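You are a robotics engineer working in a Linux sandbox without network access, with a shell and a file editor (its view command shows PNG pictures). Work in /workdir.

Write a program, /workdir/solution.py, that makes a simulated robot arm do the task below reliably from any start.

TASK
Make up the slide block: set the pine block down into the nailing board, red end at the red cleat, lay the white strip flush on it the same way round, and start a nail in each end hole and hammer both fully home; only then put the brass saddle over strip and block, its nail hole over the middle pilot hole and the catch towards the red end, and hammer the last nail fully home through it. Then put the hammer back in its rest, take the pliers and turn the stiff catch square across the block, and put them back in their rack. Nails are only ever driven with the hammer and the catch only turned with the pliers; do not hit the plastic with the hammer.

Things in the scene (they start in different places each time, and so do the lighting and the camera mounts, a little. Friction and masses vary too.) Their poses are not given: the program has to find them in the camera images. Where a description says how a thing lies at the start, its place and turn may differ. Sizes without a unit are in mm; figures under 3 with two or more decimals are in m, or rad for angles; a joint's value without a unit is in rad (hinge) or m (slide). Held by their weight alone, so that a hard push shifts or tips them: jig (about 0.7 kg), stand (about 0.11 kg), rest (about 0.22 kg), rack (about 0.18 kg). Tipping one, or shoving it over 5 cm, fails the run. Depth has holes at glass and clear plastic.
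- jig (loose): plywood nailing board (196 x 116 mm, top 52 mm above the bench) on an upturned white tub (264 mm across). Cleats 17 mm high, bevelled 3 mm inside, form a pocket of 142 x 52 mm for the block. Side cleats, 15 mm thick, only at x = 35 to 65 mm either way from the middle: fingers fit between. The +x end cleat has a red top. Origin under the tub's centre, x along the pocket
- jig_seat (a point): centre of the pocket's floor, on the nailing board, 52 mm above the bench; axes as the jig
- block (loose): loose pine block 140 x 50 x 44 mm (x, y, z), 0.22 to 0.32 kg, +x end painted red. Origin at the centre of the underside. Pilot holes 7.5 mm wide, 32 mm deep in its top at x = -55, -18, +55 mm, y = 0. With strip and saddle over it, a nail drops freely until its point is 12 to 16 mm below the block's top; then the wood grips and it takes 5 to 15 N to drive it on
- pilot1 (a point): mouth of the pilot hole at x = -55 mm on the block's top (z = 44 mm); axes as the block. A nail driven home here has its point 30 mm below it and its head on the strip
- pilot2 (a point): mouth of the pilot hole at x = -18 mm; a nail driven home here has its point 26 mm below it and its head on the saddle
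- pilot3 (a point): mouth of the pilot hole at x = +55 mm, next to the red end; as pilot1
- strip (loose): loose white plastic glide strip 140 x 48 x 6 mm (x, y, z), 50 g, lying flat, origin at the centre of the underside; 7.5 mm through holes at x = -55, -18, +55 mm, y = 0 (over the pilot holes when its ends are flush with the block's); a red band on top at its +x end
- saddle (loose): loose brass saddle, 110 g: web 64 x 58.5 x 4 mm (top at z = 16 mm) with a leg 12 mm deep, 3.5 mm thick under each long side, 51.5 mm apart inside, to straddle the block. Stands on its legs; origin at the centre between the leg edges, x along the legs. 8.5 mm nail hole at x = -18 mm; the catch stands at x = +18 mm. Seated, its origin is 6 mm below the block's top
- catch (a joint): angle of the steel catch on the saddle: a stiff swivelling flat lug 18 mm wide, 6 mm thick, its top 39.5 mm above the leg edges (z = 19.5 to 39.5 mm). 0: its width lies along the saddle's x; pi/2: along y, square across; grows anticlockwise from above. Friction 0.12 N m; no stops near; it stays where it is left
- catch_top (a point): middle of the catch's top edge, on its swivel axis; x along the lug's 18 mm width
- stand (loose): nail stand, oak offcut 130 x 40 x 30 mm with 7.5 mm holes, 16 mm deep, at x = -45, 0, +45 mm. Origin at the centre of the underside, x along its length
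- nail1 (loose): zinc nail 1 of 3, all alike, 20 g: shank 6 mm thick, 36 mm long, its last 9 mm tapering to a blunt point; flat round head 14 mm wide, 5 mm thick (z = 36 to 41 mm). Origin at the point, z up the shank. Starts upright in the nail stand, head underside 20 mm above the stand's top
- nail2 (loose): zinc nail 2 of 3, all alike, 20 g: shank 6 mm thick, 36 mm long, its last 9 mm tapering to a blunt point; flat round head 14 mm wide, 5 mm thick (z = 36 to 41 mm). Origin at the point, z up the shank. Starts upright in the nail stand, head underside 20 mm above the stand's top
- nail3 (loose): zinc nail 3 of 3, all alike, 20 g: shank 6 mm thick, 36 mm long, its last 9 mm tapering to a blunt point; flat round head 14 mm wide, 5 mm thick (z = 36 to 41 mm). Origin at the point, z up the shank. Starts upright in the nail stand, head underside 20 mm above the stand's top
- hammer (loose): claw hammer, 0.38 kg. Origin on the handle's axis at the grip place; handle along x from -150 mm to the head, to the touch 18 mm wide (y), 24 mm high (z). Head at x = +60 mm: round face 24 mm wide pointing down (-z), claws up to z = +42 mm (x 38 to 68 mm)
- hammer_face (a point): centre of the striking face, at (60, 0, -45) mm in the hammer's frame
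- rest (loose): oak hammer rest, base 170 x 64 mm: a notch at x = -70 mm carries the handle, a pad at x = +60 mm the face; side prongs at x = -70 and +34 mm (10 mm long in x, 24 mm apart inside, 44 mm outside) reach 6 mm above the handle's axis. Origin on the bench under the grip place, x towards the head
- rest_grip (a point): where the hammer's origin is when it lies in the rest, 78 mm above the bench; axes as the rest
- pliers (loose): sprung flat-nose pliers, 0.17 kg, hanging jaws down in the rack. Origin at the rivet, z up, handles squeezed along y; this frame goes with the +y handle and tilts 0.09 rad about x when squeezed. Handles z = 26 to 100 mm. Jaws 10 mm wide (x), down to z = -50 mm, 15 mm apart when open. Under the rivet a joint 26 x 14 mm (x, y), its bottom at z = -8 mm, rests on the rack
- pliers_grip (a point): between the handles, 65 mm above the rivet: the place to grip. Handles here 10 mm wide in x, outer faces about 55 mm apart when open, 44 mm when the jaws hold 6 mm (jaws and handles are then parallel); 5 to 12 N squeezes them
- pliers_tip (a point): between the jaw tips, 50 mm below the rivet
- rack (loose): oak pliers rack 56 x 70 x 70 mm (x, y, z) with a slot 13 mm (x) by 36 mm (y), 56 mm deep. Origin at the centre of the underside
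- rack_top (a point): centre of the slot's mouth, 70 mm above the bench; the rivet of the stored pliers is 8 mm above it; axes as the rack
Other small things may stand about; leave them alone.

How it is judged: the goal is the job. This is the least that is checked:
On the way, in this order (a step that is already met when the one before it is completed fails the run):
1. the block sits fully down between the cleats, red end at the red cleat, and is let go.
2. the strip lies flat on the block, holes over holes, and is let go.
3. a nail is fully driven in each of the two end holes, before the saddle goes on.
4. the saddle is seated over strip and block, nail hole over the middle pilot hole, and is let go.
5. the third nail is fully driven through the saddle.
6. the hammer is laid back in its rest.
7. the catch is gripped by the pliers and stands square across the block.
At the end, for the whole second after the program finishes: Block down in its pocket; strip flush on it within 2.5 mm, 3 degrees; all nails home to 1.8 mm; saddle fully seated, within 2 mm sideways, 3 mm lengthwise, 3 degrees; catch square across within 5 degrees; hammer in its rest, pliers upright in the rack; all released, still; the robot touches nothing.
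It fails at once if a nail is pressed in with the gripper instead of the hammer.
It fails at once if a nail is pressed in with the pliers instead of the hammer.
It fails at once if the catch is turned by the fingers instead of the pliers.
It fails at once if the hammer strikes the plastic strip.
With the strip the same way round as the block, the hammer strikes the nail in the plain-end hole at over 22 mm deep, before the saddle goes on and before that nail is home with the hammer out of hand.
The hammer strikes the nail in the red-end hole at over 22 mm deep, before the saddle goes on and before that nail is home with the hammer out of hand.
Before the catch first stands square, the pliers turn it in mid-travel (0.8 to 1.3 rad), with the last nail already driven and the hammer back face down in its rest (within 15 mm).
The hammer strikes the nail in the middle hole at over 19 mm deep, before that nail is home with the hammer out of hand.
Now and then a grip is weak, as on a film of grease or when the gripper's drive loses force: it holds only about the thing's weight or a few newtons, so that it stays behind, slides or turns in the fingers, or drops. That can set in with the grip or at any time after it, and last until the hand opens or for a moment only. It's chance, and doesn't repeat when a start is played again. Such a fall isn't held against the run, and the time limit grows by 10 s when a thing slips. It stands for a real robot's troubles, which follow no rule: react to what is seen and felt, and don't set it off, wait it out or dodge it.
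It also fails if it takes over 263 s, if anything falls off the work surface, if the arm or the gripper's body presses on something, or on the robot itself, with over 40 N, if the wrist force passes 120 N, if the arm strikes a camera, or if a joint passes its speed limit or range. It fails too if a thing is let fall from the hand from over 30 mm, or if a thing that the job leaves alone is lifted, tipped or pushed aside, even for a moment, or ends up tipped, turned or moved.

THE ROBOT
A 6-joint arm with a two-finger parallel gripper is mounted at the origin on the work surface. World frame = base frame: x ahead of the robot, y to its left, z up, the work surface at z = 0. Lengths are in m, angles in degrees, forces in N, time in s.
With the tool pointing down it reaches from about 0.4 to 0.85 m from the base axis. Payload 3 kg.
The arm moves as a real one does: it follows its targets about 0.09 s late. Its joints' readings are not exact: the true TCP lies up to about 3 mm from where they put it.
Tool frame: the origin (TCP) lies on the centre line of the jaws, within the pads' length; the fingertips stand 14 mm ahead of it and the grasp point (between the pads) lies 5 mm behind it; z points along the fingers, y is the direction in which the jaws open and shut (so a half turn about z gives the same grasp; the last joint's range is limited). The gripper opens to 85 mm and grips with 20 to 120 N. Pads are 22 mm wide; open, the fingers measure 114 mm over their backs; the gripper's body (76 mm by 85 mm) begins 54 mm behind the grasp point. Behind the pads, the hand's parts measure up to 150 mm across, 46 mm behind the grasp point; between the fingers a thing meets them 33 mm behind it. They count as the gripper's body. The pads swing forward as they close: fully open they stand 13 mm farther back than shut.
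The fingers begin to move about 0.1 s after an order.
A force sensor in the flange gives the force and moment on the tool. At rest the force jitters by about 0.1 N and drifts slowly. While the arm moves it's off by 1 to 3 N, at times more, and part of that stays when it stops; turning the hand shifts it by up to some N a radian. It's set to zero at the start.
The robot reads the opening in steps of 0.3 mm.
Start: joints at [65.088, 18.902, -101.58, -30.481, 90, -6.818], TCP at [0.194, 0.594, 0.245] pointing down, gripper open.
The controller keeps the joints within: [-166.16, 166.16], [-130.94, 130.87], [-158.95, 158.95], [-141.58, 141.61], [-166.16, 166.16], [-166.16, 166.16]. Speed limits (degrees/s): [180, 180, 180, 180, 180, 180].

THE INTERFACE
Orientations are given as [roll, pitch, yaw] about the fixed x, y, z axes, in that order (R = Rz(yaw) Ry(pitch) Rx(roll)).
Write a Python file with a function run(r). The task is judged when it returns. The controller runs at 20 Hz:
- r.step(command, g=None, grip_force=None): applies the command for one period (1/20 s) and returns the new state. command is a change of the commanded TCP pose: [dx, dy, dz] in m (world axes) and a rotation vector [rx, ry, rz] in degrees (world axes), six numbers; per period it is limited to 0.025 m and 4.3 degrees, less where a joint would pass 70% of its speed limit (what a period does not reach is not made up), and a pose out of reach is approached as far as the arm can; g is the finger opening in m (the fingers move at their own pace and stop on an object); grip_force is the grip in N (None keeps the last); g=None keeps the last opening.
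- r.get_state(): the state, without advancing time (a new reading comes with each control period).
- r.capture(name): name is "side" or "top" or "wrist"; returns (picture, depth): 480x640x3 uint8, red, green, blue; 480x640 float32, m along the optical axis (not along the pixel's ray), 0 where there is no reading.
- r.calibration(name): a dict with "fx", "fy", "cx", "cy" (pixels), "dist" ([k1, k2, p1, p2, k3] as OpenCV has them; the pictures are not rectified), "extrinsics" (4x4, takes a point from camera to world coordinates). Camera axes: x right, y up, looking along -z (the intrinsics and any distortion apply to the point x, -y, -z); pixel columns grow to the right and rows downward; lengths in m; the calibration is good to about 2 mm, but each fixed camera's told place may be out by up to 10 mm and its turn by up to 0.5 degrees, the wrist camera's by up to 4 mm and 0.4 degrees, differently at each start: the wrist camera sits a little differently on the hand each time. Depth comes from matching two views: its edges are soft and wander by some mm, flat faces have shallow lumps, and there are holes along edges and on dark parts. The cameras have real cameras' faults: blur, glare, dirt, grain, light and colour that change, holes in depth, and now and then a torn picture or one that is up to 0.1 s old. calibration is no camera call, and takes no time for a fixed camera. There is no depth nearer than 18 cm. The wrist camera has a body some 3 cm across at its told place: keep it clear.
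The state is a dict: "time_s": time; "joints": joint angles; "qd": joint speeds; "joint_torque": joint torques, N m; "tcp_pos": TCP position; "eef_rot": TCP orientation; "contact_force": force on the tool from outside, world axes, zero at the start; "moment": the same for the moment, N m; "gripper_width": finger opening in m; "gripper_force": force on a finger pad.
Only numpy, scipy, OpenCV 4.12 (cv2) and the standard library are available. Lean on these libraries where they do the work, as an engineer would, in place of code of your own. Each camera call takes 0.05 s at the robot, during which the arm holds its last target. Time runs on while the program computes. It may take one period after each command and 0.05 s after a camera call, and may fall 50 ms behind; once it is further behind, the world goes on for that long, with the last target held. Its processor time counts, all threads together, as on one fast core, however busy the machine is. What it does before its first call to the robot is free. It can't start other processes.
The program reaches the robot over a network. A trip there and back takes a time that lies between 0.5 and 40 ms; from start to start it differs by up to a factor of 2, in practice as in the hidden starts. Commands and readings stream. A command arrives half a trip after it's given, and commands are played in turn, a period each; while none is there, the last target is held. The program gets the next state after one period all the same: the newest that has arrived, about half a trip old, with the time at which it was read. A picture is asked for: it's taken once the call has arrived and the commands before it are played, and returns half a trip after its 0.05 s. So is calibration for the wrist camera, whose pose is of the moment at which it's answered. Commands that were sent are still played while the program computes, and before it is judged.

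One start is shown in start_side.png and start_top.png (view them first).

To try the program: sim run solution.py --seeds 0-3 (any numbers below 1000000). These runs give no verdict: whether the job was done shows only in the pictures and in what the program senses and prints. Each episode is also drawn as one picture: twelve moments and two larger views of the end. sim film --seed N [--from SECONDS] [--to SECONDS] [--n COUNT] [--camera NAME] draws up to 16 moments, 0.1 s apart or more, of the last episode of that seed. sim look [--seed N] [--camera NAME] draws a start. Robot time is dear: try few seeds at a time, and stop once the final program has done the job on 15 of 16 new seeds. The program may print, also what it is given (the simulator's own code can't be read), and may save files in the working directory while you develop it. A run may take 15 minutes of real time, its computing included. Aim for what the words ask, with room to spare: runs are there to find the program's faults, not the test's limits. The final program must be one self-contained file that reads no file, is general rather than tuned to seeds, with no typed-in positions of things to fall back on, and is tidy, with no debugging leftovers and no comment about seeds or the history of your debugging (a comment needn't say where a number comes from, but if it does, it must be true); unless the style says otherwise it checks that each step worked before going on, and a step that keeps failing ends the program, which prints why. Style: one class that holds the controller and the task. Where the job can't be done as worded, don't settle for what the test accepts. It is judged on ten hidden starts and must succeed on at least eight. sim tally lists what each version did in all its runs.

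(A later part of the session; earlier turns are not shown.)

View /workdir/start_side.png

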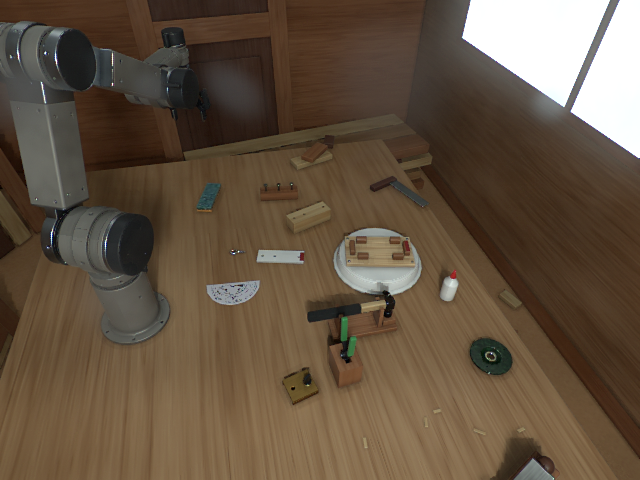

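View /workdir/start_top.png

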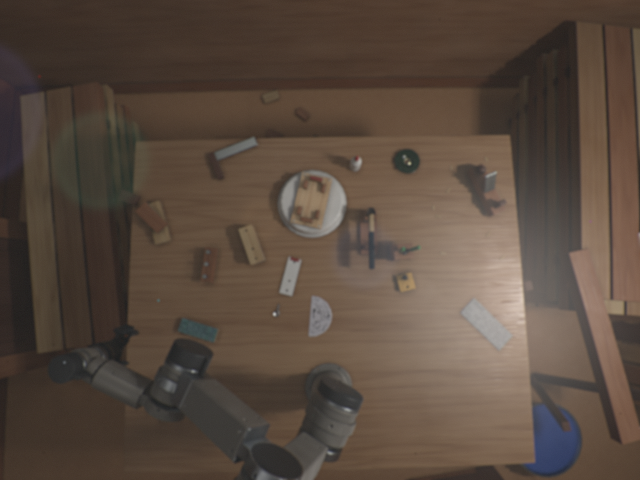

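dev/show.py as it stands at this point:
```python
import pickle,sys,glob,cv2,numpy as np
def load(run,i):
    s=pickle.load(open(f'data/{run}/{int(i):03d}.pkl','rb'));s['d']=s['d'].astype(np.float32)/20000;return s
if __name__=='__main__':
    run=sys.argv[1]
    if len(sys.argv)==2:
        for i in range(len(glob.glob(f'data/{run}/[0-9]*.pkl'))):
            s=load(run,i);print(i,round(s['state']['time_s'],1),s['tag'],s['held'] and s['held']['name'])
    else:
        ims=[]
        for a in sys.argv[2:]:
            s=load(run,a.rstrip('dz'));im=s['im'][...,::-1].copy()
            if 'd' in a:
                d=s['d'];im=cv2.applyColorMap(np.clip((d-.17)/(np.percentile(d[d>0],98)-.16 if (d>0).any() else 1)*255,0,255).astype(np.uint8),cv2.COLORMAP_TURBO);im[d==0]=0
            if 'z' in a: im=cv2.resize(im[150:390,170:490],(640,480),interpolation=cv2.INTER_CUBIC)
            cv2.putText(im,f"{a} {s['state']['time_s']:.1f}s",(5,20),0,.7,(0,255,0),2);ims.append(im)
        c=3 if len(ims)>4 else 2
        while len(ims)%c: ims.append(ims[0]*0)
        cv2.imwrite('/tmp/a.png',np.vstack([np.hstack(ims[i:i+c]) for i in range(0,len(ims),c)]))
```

```bash
cd /workdir; python3 dev/show.py s1 11 15 18z 19z 19dz 20z 27 28 28d; cp /tmp/a.png /tmp/b.png; python3 dev/show.py s1 35 36 37z 50 52z 52dz 56z 56dz 58z
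cat > dev/log.py <<'E'
import pickle,sys,numpy as np
np.set_printoptions(precision=2,suppress=True,linewidth=220,floatmode='fixed')
L=pickle.load(open(f'data/{sys.argv[1]}/log.pkl','rb'));a,b=map(float,sys.argv[2:4]);k=int(sys.argv[4]) if len(sys.argv)>4 else 1
for tag,T,rise,g,f,s in [l for l in L if a<=l[5]['time_s']<=b][::k]:
    p=s['tcp_pos']*1000+[0,0,rise]
    print(f"{s['time_s']:.2f}",tag[-26:].ljust(26),'z%.1f'%T[2,3],p,'e',p-T[:3,3],'F',s['contact_force'],s['moment'],'g%.0f w%.1f f%.1f'%(g*1000,s['gripper_width']*1000,s['gripper_force']))
E
python3 dev/log.py s1 14.9 17; python3 dev/log.py s1 46.4 50.4; python3 dev/log.py s1 71 73.2
```

View /tmp/b.png

View /tmp/a.png

```text
14.93 calibrate/arrive/settle    z14.3 [629.08 219.35  13.43] e [-4.07  3.13 -0.91] F [-6.07 -0.37  0.10] [-0.02  0.03 -0.01] g62 w62.1 f0.0
14.97 calibrate/arrive/settle    z14.3 [629.96 219.51  13.78] e [-3.19  3.29 -0.56] F [-5.58 -0.64  0.36] [-0.01  0.00 -0.02] g62 w62.1 f0.0
15.03 calibrate/arrive/settle    z14.3 [630.60 219.62  14.25] e [-2.55  3.40 -0.09] F [-5.54 -1.31  0.06] [ 0.00  0.02 -0.03] g62 w62.1 f0.0
15.07 calibrate/arrive/settle    z14.3 [631.02 219.52  14.48] e [-2.13  3.30  0.15] F [-5.55 -0.45  0.06] [ 0.03  0.02 -0.01] g62 w62.1 f0.0
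15.12 calibrate/arrive/settle    z14.3 [631.50 218.95  14.62] e [-1.65  2.73  0.29] F [-6.04 -1.18  0.50] [-0.01  0.03 -0.03] g62 w62.1 f0.0
15.18 calibrate/arrive/settle    z14.3 [631.92 218.33  14.70] e [-1.23  2.11  0.36] F [-5.76 -0.91  0.05] [-0.00  0.03 -0.02] g62 w62.1 f0.0
15.22 calibrate/arrive/settle    z14.3 [632.26 217.85  14.79] e [-0.89  1.63  0.45] F [-5.71 -0.64 -0.34] [ 0.01  0.03 -0.00] g62 w62.1 f0.0
15.28 calibrate/arrive/settle    z14.3 [632.49 217.45  14.80] e [-0.66  1.23  0.46] F [-6.02 -0.20 -0.58] [-0.02  0.03 -0.00] g62 w62.1 f0.0
15.32 calibrate/arrive/settle    z14.3 [632.69 217.15  14.82] e [-0.46  0.93  0.48] F [-5.58 -0.55 -0.52] [-0.01  0.04 -0.01] g62 w62.1 f0.0
15.38 calibrate/arrive/settle    z14.3 [632.84 216.91  14.85] e [-0.31  0.69  0.51] F [-5.50 -0.80 -0.34] [ 0.00  0.04 -0.01] g62 w62.1 f0.0
15.43 calibrate/arrive/settle    z14.3 [632.95 216.80  14.89] e [-0.20  0.58  0.55] F [-5.40 -0.67 -0.07] [-0.00  0.02 -0.02] g62 w62.1 f0.0
15.47 calibrate/arrive/settle    z14.3 [633.02 216.66  14.87] e [-0.13  0.44  0.54] F [-5.60 -0.69 -0.22] [-0.02  0.03 -0.00] g62 w62.1 f0.0
15.53 calibrate/arrive/settle    z14.3 [633.08 216.58  14.89] e [-0.07  0.36  0.55] F [-5.67 -0.47 -0.31] [ 0.01  0.03 -0.02] g62 w62.1 f0.0
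15.57 calibrate/lower            z14.0 [633.11 216.52  14.86] e [-0.05  0.36  0.82] F [-5.64 -0.59 -0.27] [ 0.00  0.04 -0.01] g62 w62.1 f0.0
15.62 calibrate/lower            z13.7 [633.15 216.49  14.84] e [-0.02  0.37  1.10] F [-5.60 -0.61 -0.44] [-0.01  0.05 -0.02] g62 w62.1 f0.0
15.68 calibrate/lower            z13.4 [633.10 216.42  14.55] e [-0.07  0.34  1.12] F [-5.79 -0.53 -0.07] [ 0.01  0.03 -0.02] g62 w62.1 f0.0
15.72 calibrate/lower            z13.1 [633.01 216.32  14.16] e [-0.16  0.27  1.02] F [-5.91 -0.65 -0.71] [ 0.00  0.04 -0.02] g62 w62.1 f0.0
15.78 calibrate/lower            z12.8 [633.16 216.30  14.03] e [-0.03  0.26  1.19] F [-5.67 -0.22 -0.44] [ 0.00  0.03 -0.00] g62 w62.1 f0.0
15.82 calibrate/lower            z12.5 [633.20 216.26  13.78] e [0.00 0.24 1.24] F [-5.90 -0.02 -0.43] [-0.01  0.02 -0.02] g62 w62.1 f0.0
15.88 calibrate/lower            z12.2 [633.07 216.23  13.34] e [-0.12  0.22  1.10] F [-6.07 -0.52 -0.23] [-0.00  0.04 -0.00] g62 w62.1 f0.0
15.93 calibrate/lower            z11.9 [633.04 216.20  13.00] e [-0.16  0.18  1.07] F [-6.17 -0.01 -0.39] [ 0.00  0.04 -0.00] g62 w62.1 f0.0
15.97 calibrate/lower            z11.6 [632.97 216.17  12.65] e [-0.25  0.15  1.01] F [-6.07 -0.46 -0.01] [-0.01  0.05 -0.01] g62 w62.1 f0.0
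16.02 calibrate/lower            z11.3 [633.10 216.20  12.42] e [-0.14  0.17  1.08] F [-6.42 -0.45  0.18] [-0.02  0.04  0.00] g62 w62.1 f0.0
16.07 calibrate/lower            z11.0 [633.43 216.27  12.40] e [0.18 0.24 1.37] F [-6.15 -0.72  0.13] [-0.00  0.02 -0.02] g62 w62.1 f0.0
16.12 calibrate/lower            z10.7 [633.52 216.28  12.16] e [0.32 0.25 1.42] F [-6.18 -0.74  0.17] [-0.01  0.01 -0.01] g62 w62.1 f0.0
16.18 calibrate/lower            z10.4 [633.49 216.28  11.83] e [0.34 0.27 1.39] F [-6.23 -0.72  0.28] [-0.01  0.03  0.00] g62 w62.1 f0.0
16.23 calibrate/lower            z10.1 [633.46 216.29  11.52] e [0.36 0.29 1.38] F [-6.40 -0.57  0.39] [-0.01  0.04 -0.02] g62 w62.1 f0.0
16.27 calibrate/lower            z9.8 [633.39 216.23  11.19] e [0.34 0.24 1.35] F [-5.99 -0.39  0.30] [-0.01  0.02 -0.01] g62 w62.1 f0.0
16.32 calibrate/lower            z9.5 [633.39 216.26  10.93] e [0.37 0.27 1.39] F [-5.79 -0.38  0.40] [-0.00  0.02 -0.00] g62 w62.1 f0.0
16.38 calibrate/lower            z9.2 [633.38 216.26  10.67] e [0.39 0.27 1.43] F [-5.95 -0.84  0.69] [-0.01  0.02 -0.03] g62 w62.1 f0.0
16.43 calibrate/lower            z8.9 [633.34 216.25  10.36] e [0.39 0.27 1.42] F [-5.73 -1.01  0.27] [-0.00  0.03 -0.03] g62 w62.1 f0.0
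16.48 calibrate/lower            z8.6 [633.30 216.25  10.07] e [0.38 0.28 1.43] F [-6.09 -0.69  0.20] [-0.01  0.02 -0.02] g62 w62.1 f0.0
16.52 calibrate/lower            z8.3 [633.30 216.22   9.78] e [0.40 0.25 1.44] F [-5.95 -0.56  0.04] [-0.01  0.03 -0.01] g62 w62.1 f0.0
16.57 calibrate/lower            z8.0 [633.22 216.24   9.43] e [0.35 0.27 1.39] F [-5.64 -0.47  0.35] [-0.01  0.04 -0.03] g62 w62.1 f0.0
16.62 calibrate/lower            z7.7 [633.16 216.24   9.12] e [0.30 0.27 1.39] F [-5.88 -0.38  0.51] [ 0.01  0.03 -0.01] g62 w62.1 f0.0
16.68 calibrate/lower            z7.4 [633.14 216.22   8.83] e [0.28 0.26 1.39] F [-6.20 -0.53  0.47] [-0.01  0.03 -0.01] g62 w62.1 f0.0
16.73 calibrate/lower            z7.1 [633.10 216.17   8.49] e [0.24 0.21 1.35] F [-6.18 -0.32  0.67] [-0.01  0.01 -0.00] g62 w62.1 f0.0
16.77 calibrate/lower            z6.8 [633.16 216.21   8.41] e [0.29 0.24 1.57] F [-11.08  -1.96   9.11] [-0.21  1.05  0.00] g62 w62.1 f4.3
16.82 calibrate/lower            z8.5 [633.26 216.23   8.36] e [ 0.39  0.26 -0.15] F [-17.24  -3.48  15.95] [-0.50  2.16  0.02] g62 w62.1 f7.7
16.88 h/look_at/travel/lift/move z10.4 [633.32 216.28   8.33] e [ 0.45  0.31 -2.06] F [-11.74  -1.80  12.48] [-0.19  1.10  0.01] g85 w62.1 f6.1
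16.93 h/look_at/travel/lift/move z15.9 [633.32 216.28   8.31] e [ 0.45  0.31 -7.59] F [-11.74  -1.72  11.99] [-0.21  1.11  0.02] g85 w62.1 f5.8
16.98 h/look_at/travel/lift/move z24.4 [633.48 216.28   8.89] e [  0.61   0.31 -15.52] F [-6.47 -0.98 -1.15] [-0.03  0.04 -0.01] g85 w63.3 f0.0
46.42 ail/put/travel/arrive/move z157.9 [696.78  40.75 162.30] e [-1.66  1.93  4.40] F [-5.58 -0.14 -0.40] [-0.07 -0.00 -0.00] g0 w11.4 f29.2
46.47 ail/put/travel/arrive/move z154.7 [697.82  39.12 161.39] e [-0.62  0.30  6.73] F [-5.06  0.23  1.16] [-0.03  0.00  0.00] g0 w11.4 f29.2
46.52 ail/put/travel/arrive/move z151.4 [697.81  38.71 159.24] e [-0.63 -0.11  7.83] F [-5.39 -0.51  1.37] [-0.02  0.02 -0.01] g0 w11.4 f29.2
46.57 ail/put/travel/arrive/move z149.9 [697.28  38.73 155.57] e [-1.16 -0.09  5.63] F [-6.25 -0.86 -1.09] [-0.02  0.08 -0.02] g0 w11.4 f29.2
46.62 l/put/travel/arrive/settle z149.9 [698.08  38.71 153.15] e [-0.36 -0.11  3.21] F [-5.76 -1.23 -0.44] [-0.00  0.02 -0.03] g0 w11.4 f29.2
46.67 l/put/travel/arrive/settle z149.9 [699.01  38.67 151.98] e [ 0.57 -0.15  2.04] F [-5.50 -0.36 -0.41] [ 0.01  0.00 -0.02] g0 w11.4 f29.2
46.72 l/put/travel/arrive/settle z149.9 [699.42  38.63 151.45] e [ 0.98 -0.19  1.52] F [-5.34 -0.66 -0.14] [ 0.01  0.01 -0.01] g0 w11.4 f29.2
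46.77 l/put/travel/arrive/settle z149.9 [699.61  38.62 151.36] e [ 1.17 -0.20  1.42] F [-5.22 -0.53  0.19] [-0.01  0.02 -0.01] g0 w11.4 f29.2
46.82 l/put/travel/arrive/settle z149.9 [699.76  38.61 151.37] e [ 1.32 -0.21  1.43] F [-5.21 -0.60  0.35] [ 0.00  0.03 -0.00] g0 w11.4 f29.2
46.87 l/put/travel/arrive/settle z149.9 [699.89  38.60 151.49] e [ 1.45 -0.22  1.55] F [-4.99 -0.45  0.22] [ 0.00  0.03 -0.02] g0 w11.4 f29.2
46.92 l/put/travel/arrive/settle z149.9 [699.97  38.63 151.50] e [ 1.53 -0.19  1.56] F [-4.68 -0.48  0.50] [-0.01 -0.01 -0.02] g0 w11.4 f29.2
46.97 ail/put/travel/arrive/move z150.7 [699.62  38.60 151.11] e [ 0.42 -0.12  0.39] F [-5.73 -0.83  0.39] [ 0.01  0.01 -0.03] g0 w11.4 f29.2
47.02 ail/put/travel/arrive/move z149.9 [699.17  38.65 150.55] e [ 0.73 -0.17  0.61] F [-5.36 -0.36  0.52] [-0.02  0.01 -0.01] g0 w11.4 f29.2
47.07 l/put/travel/arrive/settle z149.9 [698.55  38.67 149.84] e [ 0.11 -0.15 -0.10] F [-5.49 -0.50  0.20] [-0.01  0.04 -0.02] g0 w11.4 f29.2
47.12 l/put/travel/arrive/settle z149.9 [697.83  38.73 149.01] e [-0.61 -0.09 -0.93] F [-5.18 -0.11  0.02] [0.00 0.04 0.00] g0 w11.4 f29.2
47.17 l/put/travel/arrive/settle z149.9 [697.50  38.72 148.63] e [-0.94 -0.10 -1.31] F [-5.21 -0.29 -0.08] [-0.00  0.04 -0.01] g0 w11.4 f29.2
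47.22 l/put/travel/arrive/settle z149.9 [697.32  38.73 148.41] e [-1.12 -0.09 -1.52] F [-5.51 -0.53  0.13] [ 0.01  0.02 -0.02] g0 w11.4 f29.2
47.27 l/put/travel/arrive/settle z149.9 [697.27  38.76 148.40] e [-1.17 -0.06 -1.54] F [-5.43 -0.64 -0.12] [-0.02  0.01  0.00] g0 w11.4 f29.2
47.40 start_nail/put             z149.6 [697.13  38.78 147.83] e [-1.32 -0.04 -1.75] F [-5.39 -0.67 -0.04] [-0.01  0.02 -0.01] g0 w11.4 f29.2
47.45 start_nail/put             z149.6 [697.12  38.74 147.87] e [-1.32 -0.08 -1.72] F [-5.55 -0.69  0.03] [-0.02  0.03 -0.01] g0 w11.4 f29.2
47.50 start_nail/put             z149.6 [697.10  38.76 147.80] e [-1.35 -0.06 -1.78] F [-5.30 -0.84  0.20] [-0.02  0.03 -0.01] g0 w11.4 f29.2
47.55 start_nail/put/lower       z149.1 [697.08  38.74 147.80] e [-1.56 -0.09 -1.28] F [-5.38 -0.83  0.04] [-0.01  0.03 -0.02] g0 w11.4 f29.2
47.60 start_nail/put/lower       z148.6 [697.07  38.75 147.79] e [-1.78 -0.09 -0.79] F [-5.41 -0.63  0.06] [-0.02  0.02 -0.01] g0 w11.4 f29.2
47.65 start_nail/put/lower       z148.1 [696.96  38.76 147.18] e [-2.09 -0.09 -0.90] F [-5.18 -0.74  0.31] [-0.00  0.01 -0.00] g0 w11.4 f29.2
47.70 start_nail/put/lower       z147.6 [696.81  38.77 146.25] e [-2.47 -0.09 -1.33] F [-5.46 -0.59 -0.34] [-0.00  0.04 -0.02] g0 w11.4 f29.2
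47.75 start_nail/put/lower       z147.1 [697.00  38.76 145.68] e [-2.52 -0.11 -1.40] F [-4.83 -0.61  0.54] [-0.00 -0.00 -0.01] g0 w11.4 f29.2
47.80 start_nail/put/lower       z146.6 [697.07  38.75 145.02] e [-2.67 -0.12 -1.57] F [-4.89 -0.37  0.45] [-0.01  0.01 -0.01] g0 w11.4 f29.2
47.85 start_nail/put/lower       z146.1 [697.05  38.72 144.18] e [-2.89 -0.17 -1.90] F [-5.07 -0.42  0.68] [-0.01  0.01 -0.01] g0 w11.4 f29.2
47.90 start_nail/put/lower       z145.6 [697.06  38.74 143.44] e [-3.09 -0.16 -2.14] F [-4.97 -0.43  0.45] [ 0.00 -0.00  0.00] g0 w11.4 f29.2
47.95 start_nail/put/lower       z145.1 [697.06  38.78 142.69] e [-3.30 -0.14 -2.39] F [-4.83 -0.18  0.36] [-0.00  0.02 -0.02] g0 w11.4 f29.2
48.00 start_nail/put/lower       z144.6 [697.08  38.77 142.01] e [-3.48 -0.15 -2.57] F [-4.85 -0.49  0.92] [-0.00  0.02 -0.02] g0 w11.4 f29.2
48.05 start_nail/put/lower       z144.1 [697.08  38.76 141.27] e [-3.68 -0.16 -2.82] F [-4.59 -0.71  1.05] [-0.01  0.00 -0.01] g0 w11.4 f29.2
48.10 start_nail/put/lower       z143.6 [697.12  38.77 140.59] e [-3.85 -0.17 -3.00] F [-4.90 -0.57  0.65] [-0.01 -0.01 -0.02] g0 w11.4 f29.2
48.15 start_nail/put/lower       z143.1 [697.12  38.73 139.87] e [-4.05 -0.21 -3.22] F [-5.42 -0.71  0.01] [ 0.01  0.03 -0.03] g0 w11.4 f29.2
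48.20 start_nail/put/lower       z142.6 [697.72  38.74 139.78] e [-3.65 -0.22 -2.80] F [-4.26 -0.63  0.11] [-0.01  0.00 -0.02] g0 w11.4 f29.2
48.25 start_nail/put/lower       z142.1 [698.37  38.69 139.83] e [-3.10 -0.28 -2.26] F [-5.15 -0.65  0.49] [ 0.00  0.01 -0.01] g0 w11.4 f29.2
48.30 start_nail/put/lower       z141.6 [698.87  38.66 139.71] e [-2.61 -0.33 -1.88] F [-5.04 -0.44  0.29] [-0.00  0.01 -0.03] g0 w11.4 f29.2
48.35 start_nail/put/lower       z141.1 [699.22  38.61 139.44] e [-2.20 -0.40 -1.64] F [-5.01 -0.66  0.24] [ 0.01  0.02 -0.02] g0 w11.4 f29.2
48.40 start_nail/put/lower       z140.6 [699.43  38.63 139.14] e [-1.87 -0.41 -1.44] F [-4.79 -0.25  0.46] [ 0.00  0.01 -0.01] g0 w11.4 f29.2
48.45 start_nail/put/lower       z140.1 [699.59  38.63 138.87] e [-1.57 -0.44 -1.22] F [-5.25 -0.65  0.33] [-0.01  0.00 -0.01] g0 w11.4 f29.2
48.50 start_nail/put/lower       z139.6 [699.79  38.62 138.67] e [-1.19 -0.48 -0.91] F [-4.91 -0.26  0.34] [-0.01  0.01 -0.01] g0 w11.4 f29.2
48.55 start_nail/put/lower       z139.1 [700.04  38.61 138.62] e [-0.74 -0.52 -0.47] F [-5.19 -0.70  0.11] [-0.00  0.03 -0.01] g0 w11.4 f29.2
48.60 start_nail/put/lower       z138.6 [700.33  38.60 138.63] e [-0.21 -0.57  0.05] F [-5.36 -0.69  0.34] [-0.01  0.02  0.00] g0 w11.4 f29.2
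48.65 start_nail/put/lower       z138.1 [700.57  38.60 138.62] e [ 0.31 -0.59  0.54] F [-5.77 -0.57 -0.01] [-0.01  0.06 -0.01] g0 w11.4 f29.2
48.70 start_nail/put/lower       z137.6 [700.87  38.57 138.72] e [ 0.94 -0.66  1.14] F [-5.70 -0.39 -0.15] [-0.01  0.06  0.00] g0 w11.4 f29.2
48.75 start_nail/put/lower       z137.1 [701.21  38.52 138.90] e [ 1.64 -0.75  1.82] F [-5.55 -0.40  0.02] [-0.02  0.07 -0.02] g0 w11.4 f29.2
48.80 start_nail/put/lower       z136.9 [701.17  38.55 138.74] e [ 2.02 -0.76  1.81] F [-4.97 -0.60  0.35] [-0.02  0.03 -0.00] g0 w11.4 f29.2
48.85 start_nail/put/lower       z136.9 [700.45  38.60 137.87] e [ 1.70 -0.75  0.93] F [-5.20 -0.67  0.54] [-0.00  0.02 -0.02] g0 w11.4 f29.2
48.90 start_nail/put/lower       z136.9 [699.54  38.63 136.85] e [ 1.10 -0.75 -0.09] F [-5.00 -0.76  0.64] [-0.01  0.01 -0.01] g0 w11.4 f29.2
48.95 start_nail/put/lower       z135.9 [698.68  38.68 135.87] e [ 0.40 -0.73 -0.07] F [-5.43 -0.91  0.54] [-0.01  0.02 -0.01] g0 w11.4 f29.2
49.00 start_nail/put/lower       z134.9 [698.00  38.71 135.10] e [-0.24 -0.72  0.16] F [-4.57 -0.96  0.56] [ 0.00 -0.03 -0.01] g0 w11.4 f29.2
49.05 start_nail/put/lower       z133.9 [697.71  38.70 134.75] e [-0.60 -0.75  0.81] F [-4.62 -0.91  0.56] [-0.01 -0.03 -0.02] g0 w11.4 f29.2
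49.10 start_nail/put/lower       z132.9 [697.69  38.72 134.36] e [-0.73 -0.74  1.42] F [-4.66 -1.10  1.04] [ 0.00 -0.05 -0.02] g0 w11.4 f29.2
49.15 start_nail/put/lower       z132.9 [697.54  38.75 133.24] e [-1.00 -0.73  0.30] F [-4.77 -1.23  0.92] [-0.01 -0.03 -0.02] g0 w11.4 f29.2
49.20 start_nail/put/lower       z132.9 [697.42  38.75 132.07] e [-1.25 -0.74 -0.86] F [-4.99 -1.07  0.12] [-0.01 -0.04 -0.03] g0 w11.4 f29.2
49.25 start_nail/release/fingers z132.9 [697.37  38.69 131.44] e [-1.30 -0.80 -1.50] F [-4.93 -0.48  0.62] [ 0.00 -0.05 -0.01] g23 w11.4 f29.2
49.30 start_nail/release/fingers z132.9 [697.32  38.76 131.10] e [-1.35 -0.73 -1.84] F [-4.93 -0.62  0.37] [-0.00 -0.04 -0.01] g23 w11.4 f29.2
49.35 start_nail/release/fingers z132.9 [697.31  38.72 131.01] e [-1.36 -0.77 -1.93] F [-5.11 -0.65  0.06] [-0.00 -0.02 -0.01] g23 w12.8 f7.7
49.40 start_nail/release/fingers z132.9 [697.29  38.75 130.94] e [-1.38 -0.74 -1.99] F [-4.97 -0.66  0.26] [-0.03  0.02 -0.02] g23 w19.7 f0.0
49.45 start_nail/release/fingers z132.9 [697.27  38.76 130.93] e [-1.40 -0.73 -2.00] F [-5.07 -0.72  0.38] [-0.01  0.03 -0.01] g23 w23.4 f0.0
49.50 start_nail/release/fingers z132.9 [697.26  39.12 130.95] e [-1.41 -0.37 -1.99] F [-5.14 -0.59  0.35] [ 0.00  0.03 -0.02] g23 w23.4 f0.0
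49.55 art_nail/release/lift/move z134.6 [697.25  39.54 130.93] e [-1.42  0.05 -3.67] F [-5.10 -0.67  0.62] [-0.00  0.02 -0.02] g23 w23.4 f0.0
49.60 art_nail/release/lift/move z138.9 [697.23  39.74 130.92] e [-1.44  0.25 -7.97] F [-5.10 -0.51  0.25] [ 0.00  0.01 -0.03] g23 w23.4 f0.0
49.65 art_nail/release/lift/move z144.7 [697.23  39.81 130.92] e [ -1.44   0.32 -13.82] F [-5.19 -0.51  0.40] [-0.01  0.02 -0.01] g23 w23.4 f0.0
49.70 art_nail/release/lift/move z151.1 [696.58  40.10 131.50] e [ -2.09   0.61 -19.63] F [-4.54 -1.79 -0.86] [ 0.00 -0.01 -0.04] g23 w23.4 f0.0
49.75 art_nail/release/lift/move z157.0 [694.73  40.24 134.00] e [ -3.94   0.75 -22.99] F [-5.68 -1.82 -1.73] [-0.01  0.08 -0.03] g23 w23.4 f0.0
49.80 art_nail/release/lift/move z161.3 [694.24  40.27 139.58] e [ -4.43   0.78 -21.69] F [-5.14 -0.68 -1.26] [-0.00  0.05 -0.01] g23 w23.4 f0.0
49.85 art_nail/release/lift/move z162.9 [694.96  40.21 146.95] e [ -3.71   0.72 -15.99] F [-4.84 -0.76  0.13] [-0.00  0.02 -0.01] g23 w23.4 f0.0
49.90 l/look_at/travel/lift/move z164.8 [695.80  40.19 153.33] e [ -2.86   0.70 -11.44] F [-5.24 -0.40  1.61] [-0.00  0.01 -0.02] g85 w23.4 f0.0
49.95 l/look_at/travel/lift/move z169.5 [696.25  40.15 157.32] e [ -2.42   0.66 -12.18] F [-5.53 -0.65  0.56] [ 0.00  0.02 -0.01] g85 w23.4 f0.0
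50.00 l/look_at/travel/lift/move z176.0 [696.35  40.11 160.26] e [ -2.32   0.62 -15.70] F [-5.20  0.02 -0.82] [ 0.00  0.02 -0.01] g85 w24.8 f0.0
50.05 l/look_at/travel/lift/move z183.0 [696.28  40.16 164.26] e [ -2.38   0.67 -18.72] F [-5.45 -0.60 -0.81] [-0.00  0.04 -0.02] g85 w31.6 f0.0
50.10 l/look_at/travel/lift/move z189.4 [696.42  40.15 170.21] e [ -2.25   0.66 -19.23] F [-4.82 -0.40 -0.66] [-0.01  0.02 -0.02] g85 w39.0 f0.0
50.15 l/look_at/travel/lift/move z194.2 [696.68  40.14 177.20] e [ -1.99   0.65 -16.97] F [-4.65 -0.39 -0.06] [-0.00  0.03 -0.01] g85 w46.7 f0.0
50.20 l/look_at/travel/lift/move z196.0 [696.86  40.15 183.88] e [ -1.81   0.66 -12.12] F [-5.46 -1.04  0.11] [-0.00  0.03 -0.03] g85 w54.1 f0.0
50.25 t_nail/look_at/travel/move z196.0 [697.05  40.13 189.31] e [ 0.18  1.15 -6.69] F [-4.60  0.22  0.80] [-0.01  0.03 -0.00] g85 w61.3 f0.0
50.30 t_nail/look_at/travel/move z196.0 [696.87  40.12 192.42] e [ 4.82  2.53 -3.58] F [-6.06 -0.53  0.02] [-0.00  0.03  0.01] g85 w68.4 f0.0
50.35 t_nail/look_at/travel/move z196.0 [696.73  40.09 195.29] e [11.67  4.50 -0.71] F [-3.66 -0.62  1.45] [-0.01 -0.08 -0.00] g85 w75.2 f0.0
50.40 t_nail/look_at/travel/move z196.0 [692.75  40.30 195.95] e [15.97  7.09 -0.05] F [-4.10 -1.02  1.76] [-0.02 -0.05 -0.01] g85 w81.8 f0.0
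71.00 drive                      z159.1 [543.25  -4.12 161.78] e [ 0.38 -0.11  2.70] F [-5.10 -0.53 -3.39] [-0.02  0.14 -0.00] g0 w16.2 f116.8
71.05 drive/move                 z162.0 [543.16  -4.10 161.25] e [ 0.29 -0.09 -0.75] F [-5.30 -0.56 -3.10] [-0.05  0.13 -0.00] g0 w16.2 f116.8
71.10 drive/move                 z168.9 [543.15  -4.11 161.09] e [ 0.28 -0.10 -7.85] F [-4.50 -0.74 -1.93] [-0.02  0.03 -0.01] g0 w16.2 f116.8
71.15 drive/move                 z177.2 [542.72  -4.07 161.18] e [ -0.15  -0.06 -16.05] F [-4.26 -1.56 -4.70] [-0.06  0.06 -0.03] g0 w16.2 f116.8
71.20 drive/move                 z184.2 [540.32  -3.72 162.82] e [ -2.55   0.29 -21.36] F [-6.23 -1.09 -7.06] [-0.01  0.27 -0.00] g0 w16.2 f116.8
71.25 drive/move                 z187.1 [539.39  -3.60 168.29] e [ -3.48   0.42 -18.79] F [-6.31 -1.05 -5.31] [-0.04  0.21 -0.01] g0 w16.2 f116.8
71.30 drive/move                 z181.9 [539.78  -3.65 175.07] e [-3.09  0.36 -6.86] F [-5.70 -1.50 -2.24] [-0.04  0.12 -0.02] g0 w16.2 f116.8
71.35 drive/move                 z170.6 [540.30  -3.73 179.10] e [-2.57  0.28  8.52] F [-5.66 -0.74 -0.92] [-0.03  0.12 -0.00] g0 w16.2 f116.8
71.40 drive/move                 z159.2 [540.66  -3.71 178.58] e [-2.21  0.30 19.34] F [-6.51  0.22 -0.79] [ 0.01  0.19 -0.00] g0 w16.2 f116.8
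71.45 drive/move                 z154.1 [543.10  -4.08 174.50] e [ 0.23 -0.07 20.42] F [-4.41  0.27 -0.56] [ 0.01  0.03 -0.00] g0 w16.2 f116.8
71.50 drive                      z154.1 [543.91  -4.23 166.35] e [ 1.04 -0.22 12.26] F [-4.61  0.25 -4.08] [-0.05  0.09 -0.00] g0 w16.2 f116.8
71.55 drive                      z154.1 [543.46  -4.15 159.53] e [ 0.59 -0.14  5.45] F [-5.08 -0.14 -5.34] [-0.03  0.18 -0.01] g0 w16.2 f116.8
71.60 drive                      z154.1 [543.18  -4.08 156.64] e [ 0.31 -0.07  2.55] F [-4.87 -0.29 -4.20] [-0.04  0.16 -0.00] g0 w16.2 f116.8
71.65 drive                      z154.1 [543.44  -4.16 156.14] e [ 0.57 -0.15  2.06] F [-4.27 -0.82 -1.18] [-0.03  0.02 -0.01] g0 w16.2 f116.9
71.70 drive                      z154.1 [543.60  -4.16 156.05] e [ 0.73 -0.15  1.97] F [-4.39 -0.83 -0.31] [-0.02 -0.00 -0.00] g0 w16.2 f116.9
71.75 drive/move                 z157.0 [543.55  -4.14 155.85] e [ 0.68 -0.13 -1.15] F [-4.42 -0.69  0.48] [-0.02 -0.06 -0.01] g0 w16.2 f117.0
71.80 drive/move                 z163.9 [543.51  -4.13 155.78] e [ 0.64 -0.12 -8.16] F [-4.32 -0.65  0.09] [-0.04 -0.04 -0.02] g0 w16.2 f117.0
71.85 drive/move                 z172.2 [543.19  -4.14 156.12] e [  0.32  -0.13 -16.11] F [-2.27 -0.99 -2.49] [-0.10 -0.13 -0.02] g0 w16.2 f116.9
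71.90 drive/move                 z179.2 [540.53  -3.80 157.73] e [ -2.34   0.21 -21.45] F [-5.68 -0.14 -5.28] [ 0.00  0.25 -0.02] g0 w16.2 f116.8
71.95 drive/move                 z182.1 [539.25  -3.59 162.91] e [ -3.62   0.42 -19.17] F [-4.95 -0.09 -5.05] [-0.04  0.20 -0.01] g0 w16.2 f116.9
72.00 drive/move                 z177.1 [539.51  -3.60 169.58] e [-3.36  0.41 -7.51] F [-4.87 -0.63 -3.52] [-0.02  0.10 -0.00] g0 w16.2 f116.9
72.05 drive/move                 z166.1 [540.05  -3.70 173.63] e [-2.82  0.31  7.55] F [-4.91 -0.59 -1.23] [-0.02  0.11 -0.01] g0 w16.2 f116.9
72.10 drive/move                 z155.1 [540.40  -3.69 173.19] e [-2.47  0.32 18.11] F [-6.10 -0.83 -0.06] [-0.04  0.15 -0.01] g0 w16.2 f116.9
72.15 drive/move                 z150.1 [542.89  -4.07 169.43] e [ 0.02 -0.06 19.34] F [-4.70 -0.78 -0.38] [-0.00  0.02 -0.01] g0 w16.2 f116.9
72.20 drive                      z150.1 [543.81  -4.18 161.70] e [ 0.94 -0.17 11.61] F [-5.26 -0.92 -4.84] [-0.04  0.09 -0.01] g0 w16.2 f116.9
72.25 drive                      z150.1 [543.38  -4.12 155.11] e [ 0.51 -0.11  5.03] F [-5.73 -0.63  0.71] [ 0.03 -0.17 -0.03] g0 w16.2 f117.5
72.30 drive                      z150.1 [543.76  -4.19 153.14] e [ 0.89 -0.18  3.06] F [-5.10 -1.19  1.59] [-0.12 -0.18 -0.05] g0 w16.2 f117.6
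72.35 drive                      z150.1 [543.86  -4.19 152.49] e [ 0.99 -0.18  2.41] F [-5.09 -1.70  2.87] [-0.20 -0.23 -0.07] g0 w16.2 f117.6
72.40 drive                      z150.1 [543.85  -4.21 152.24] e [ 0.98 -0.20  2.16] F [-5.35 -1.97  4.01] [-0.22 -0.26 -0.06] g0 w16.2 f117.7
72.45 drive/move                 z153.0 [543.79  -4.22 152.04] e [ 0.92 -0.21 -0.95] F [-5.05 -1.97  5.28] [-0.27 -0.35 -0.09] g0 w16.2 f117.9
72.50 drive/move                 z159.9 [543.74  -4.20 151.98] e [ 0.87 -0.19 -7.96] F [-5.28 -1.73  5.45] [-0.25 -0.37 -0.07] g0 w16.2 f118.0
72.55 drive/move                 z168.2 [543.42  -4.28 152.36] e [  0.55  -0.27 -15.87] F [-2.36 -1.63  1.11] [-0.25 -0.52 -0.09] g0 w16.2 f117.4
72.60 drive/move                 z175.2 [540.54  -3.92 153.76] e [ -2.33   0.09 -21.42] F [-6.67  0.14 -5.61] [ 0.03  0.27 -0.01] g0 w16.2 f116.9
72.65 drive/move                 z178.1 [538.73  -3.66 158.34] e [ -4.14   0.35 -19.75] F [-5.71 -1.26 -5.03] [-0.07  0.21 -0.03] g0 w16.2 f116.8
72.70 drive/move                 z173.3 [538.93  -3.68 164.91] e [-3.94  0.33 -8.41] F [-4.49 -0.34 -3.14] [-0.00  0.11 -0.01] g0 w16.2 f116.8
72.75 drive/move                 z162.8 [539.52  -3.75 169.03] e [-3.35  0.26  6.19] F [-5.06 -0.07 -0.88] [-0.05  0.13 -0.03] g0 w16.2 f116.8
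72.80 drive/move                 z152.3 [539.86  -3.75 168.73] e [-3.01  0.26 16.38] F [-5.83 -0.50  0.25] [-0.03  0.10 -0.02] g0 w16.2 f116.9
72.85 drive/move                 z147.6 [542.43  -3.95 165.41] e [-0.44  0.06 17.83] F [-4.49 -0.94 -0.40] [-0.10  0.01 -0.01] g0 w16.2 f116.8
72.90 drive                      z147.6 [543.46  -4.06 158.24] e [ 0.59 -0.05 10.66] F [-4.62 -1.09 -3.39] [-0.02  0.07 -0.02] g0 w16.2 f116.8
72.95 drive                      z147.6 [543.12  -4.02 152.05] e [ 0.25 -0.01  4.46] F [-6.55 -1.21  0.64] [-0.06 -0.20 -0.05] g0 w16.2 f117.6
73.00 drive                      z147.6 [543.34  -4.07 149.99] e [ 0.47 -0.06  2.41] F [-5.21 -1.79 -0.63] [-0.18 -0.09 -0.06] g0 w16.2 f117.4
73.05 drive                      z147.6 [543.39  -4.07 149.32] e [ 0.52 -0.06  1.74] F [-4.84 -2.28  0.93] [-0.24 -0.10 -0.09] g0 w16.2 f117.4
73.10 drive                      z147.6 [543.40  -4.07 149.08] e [ 0.53 -0.06  1.50] F [-4.87 -2.56  1.29] [-0.28 -0.12 -0.09] g0 w16.2 f117.4
73.15 drive/move                 z150.5 [543.41  -4.09 148.99] e [ 0.54 -0.08 -1.51] F [-5.17 -2.23  2.21] [-0.32 -0.18 -0.10] g0 w16.2 f117.4
73.20 drive/move                 z157.4 [543.36  -4.08 148.92] e [ 0.49 -0.07 -8.52] F [-5.15 -2.36  2.12] [-0.29 -0.19 -0.10] g0 w16.2 f117.5
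```

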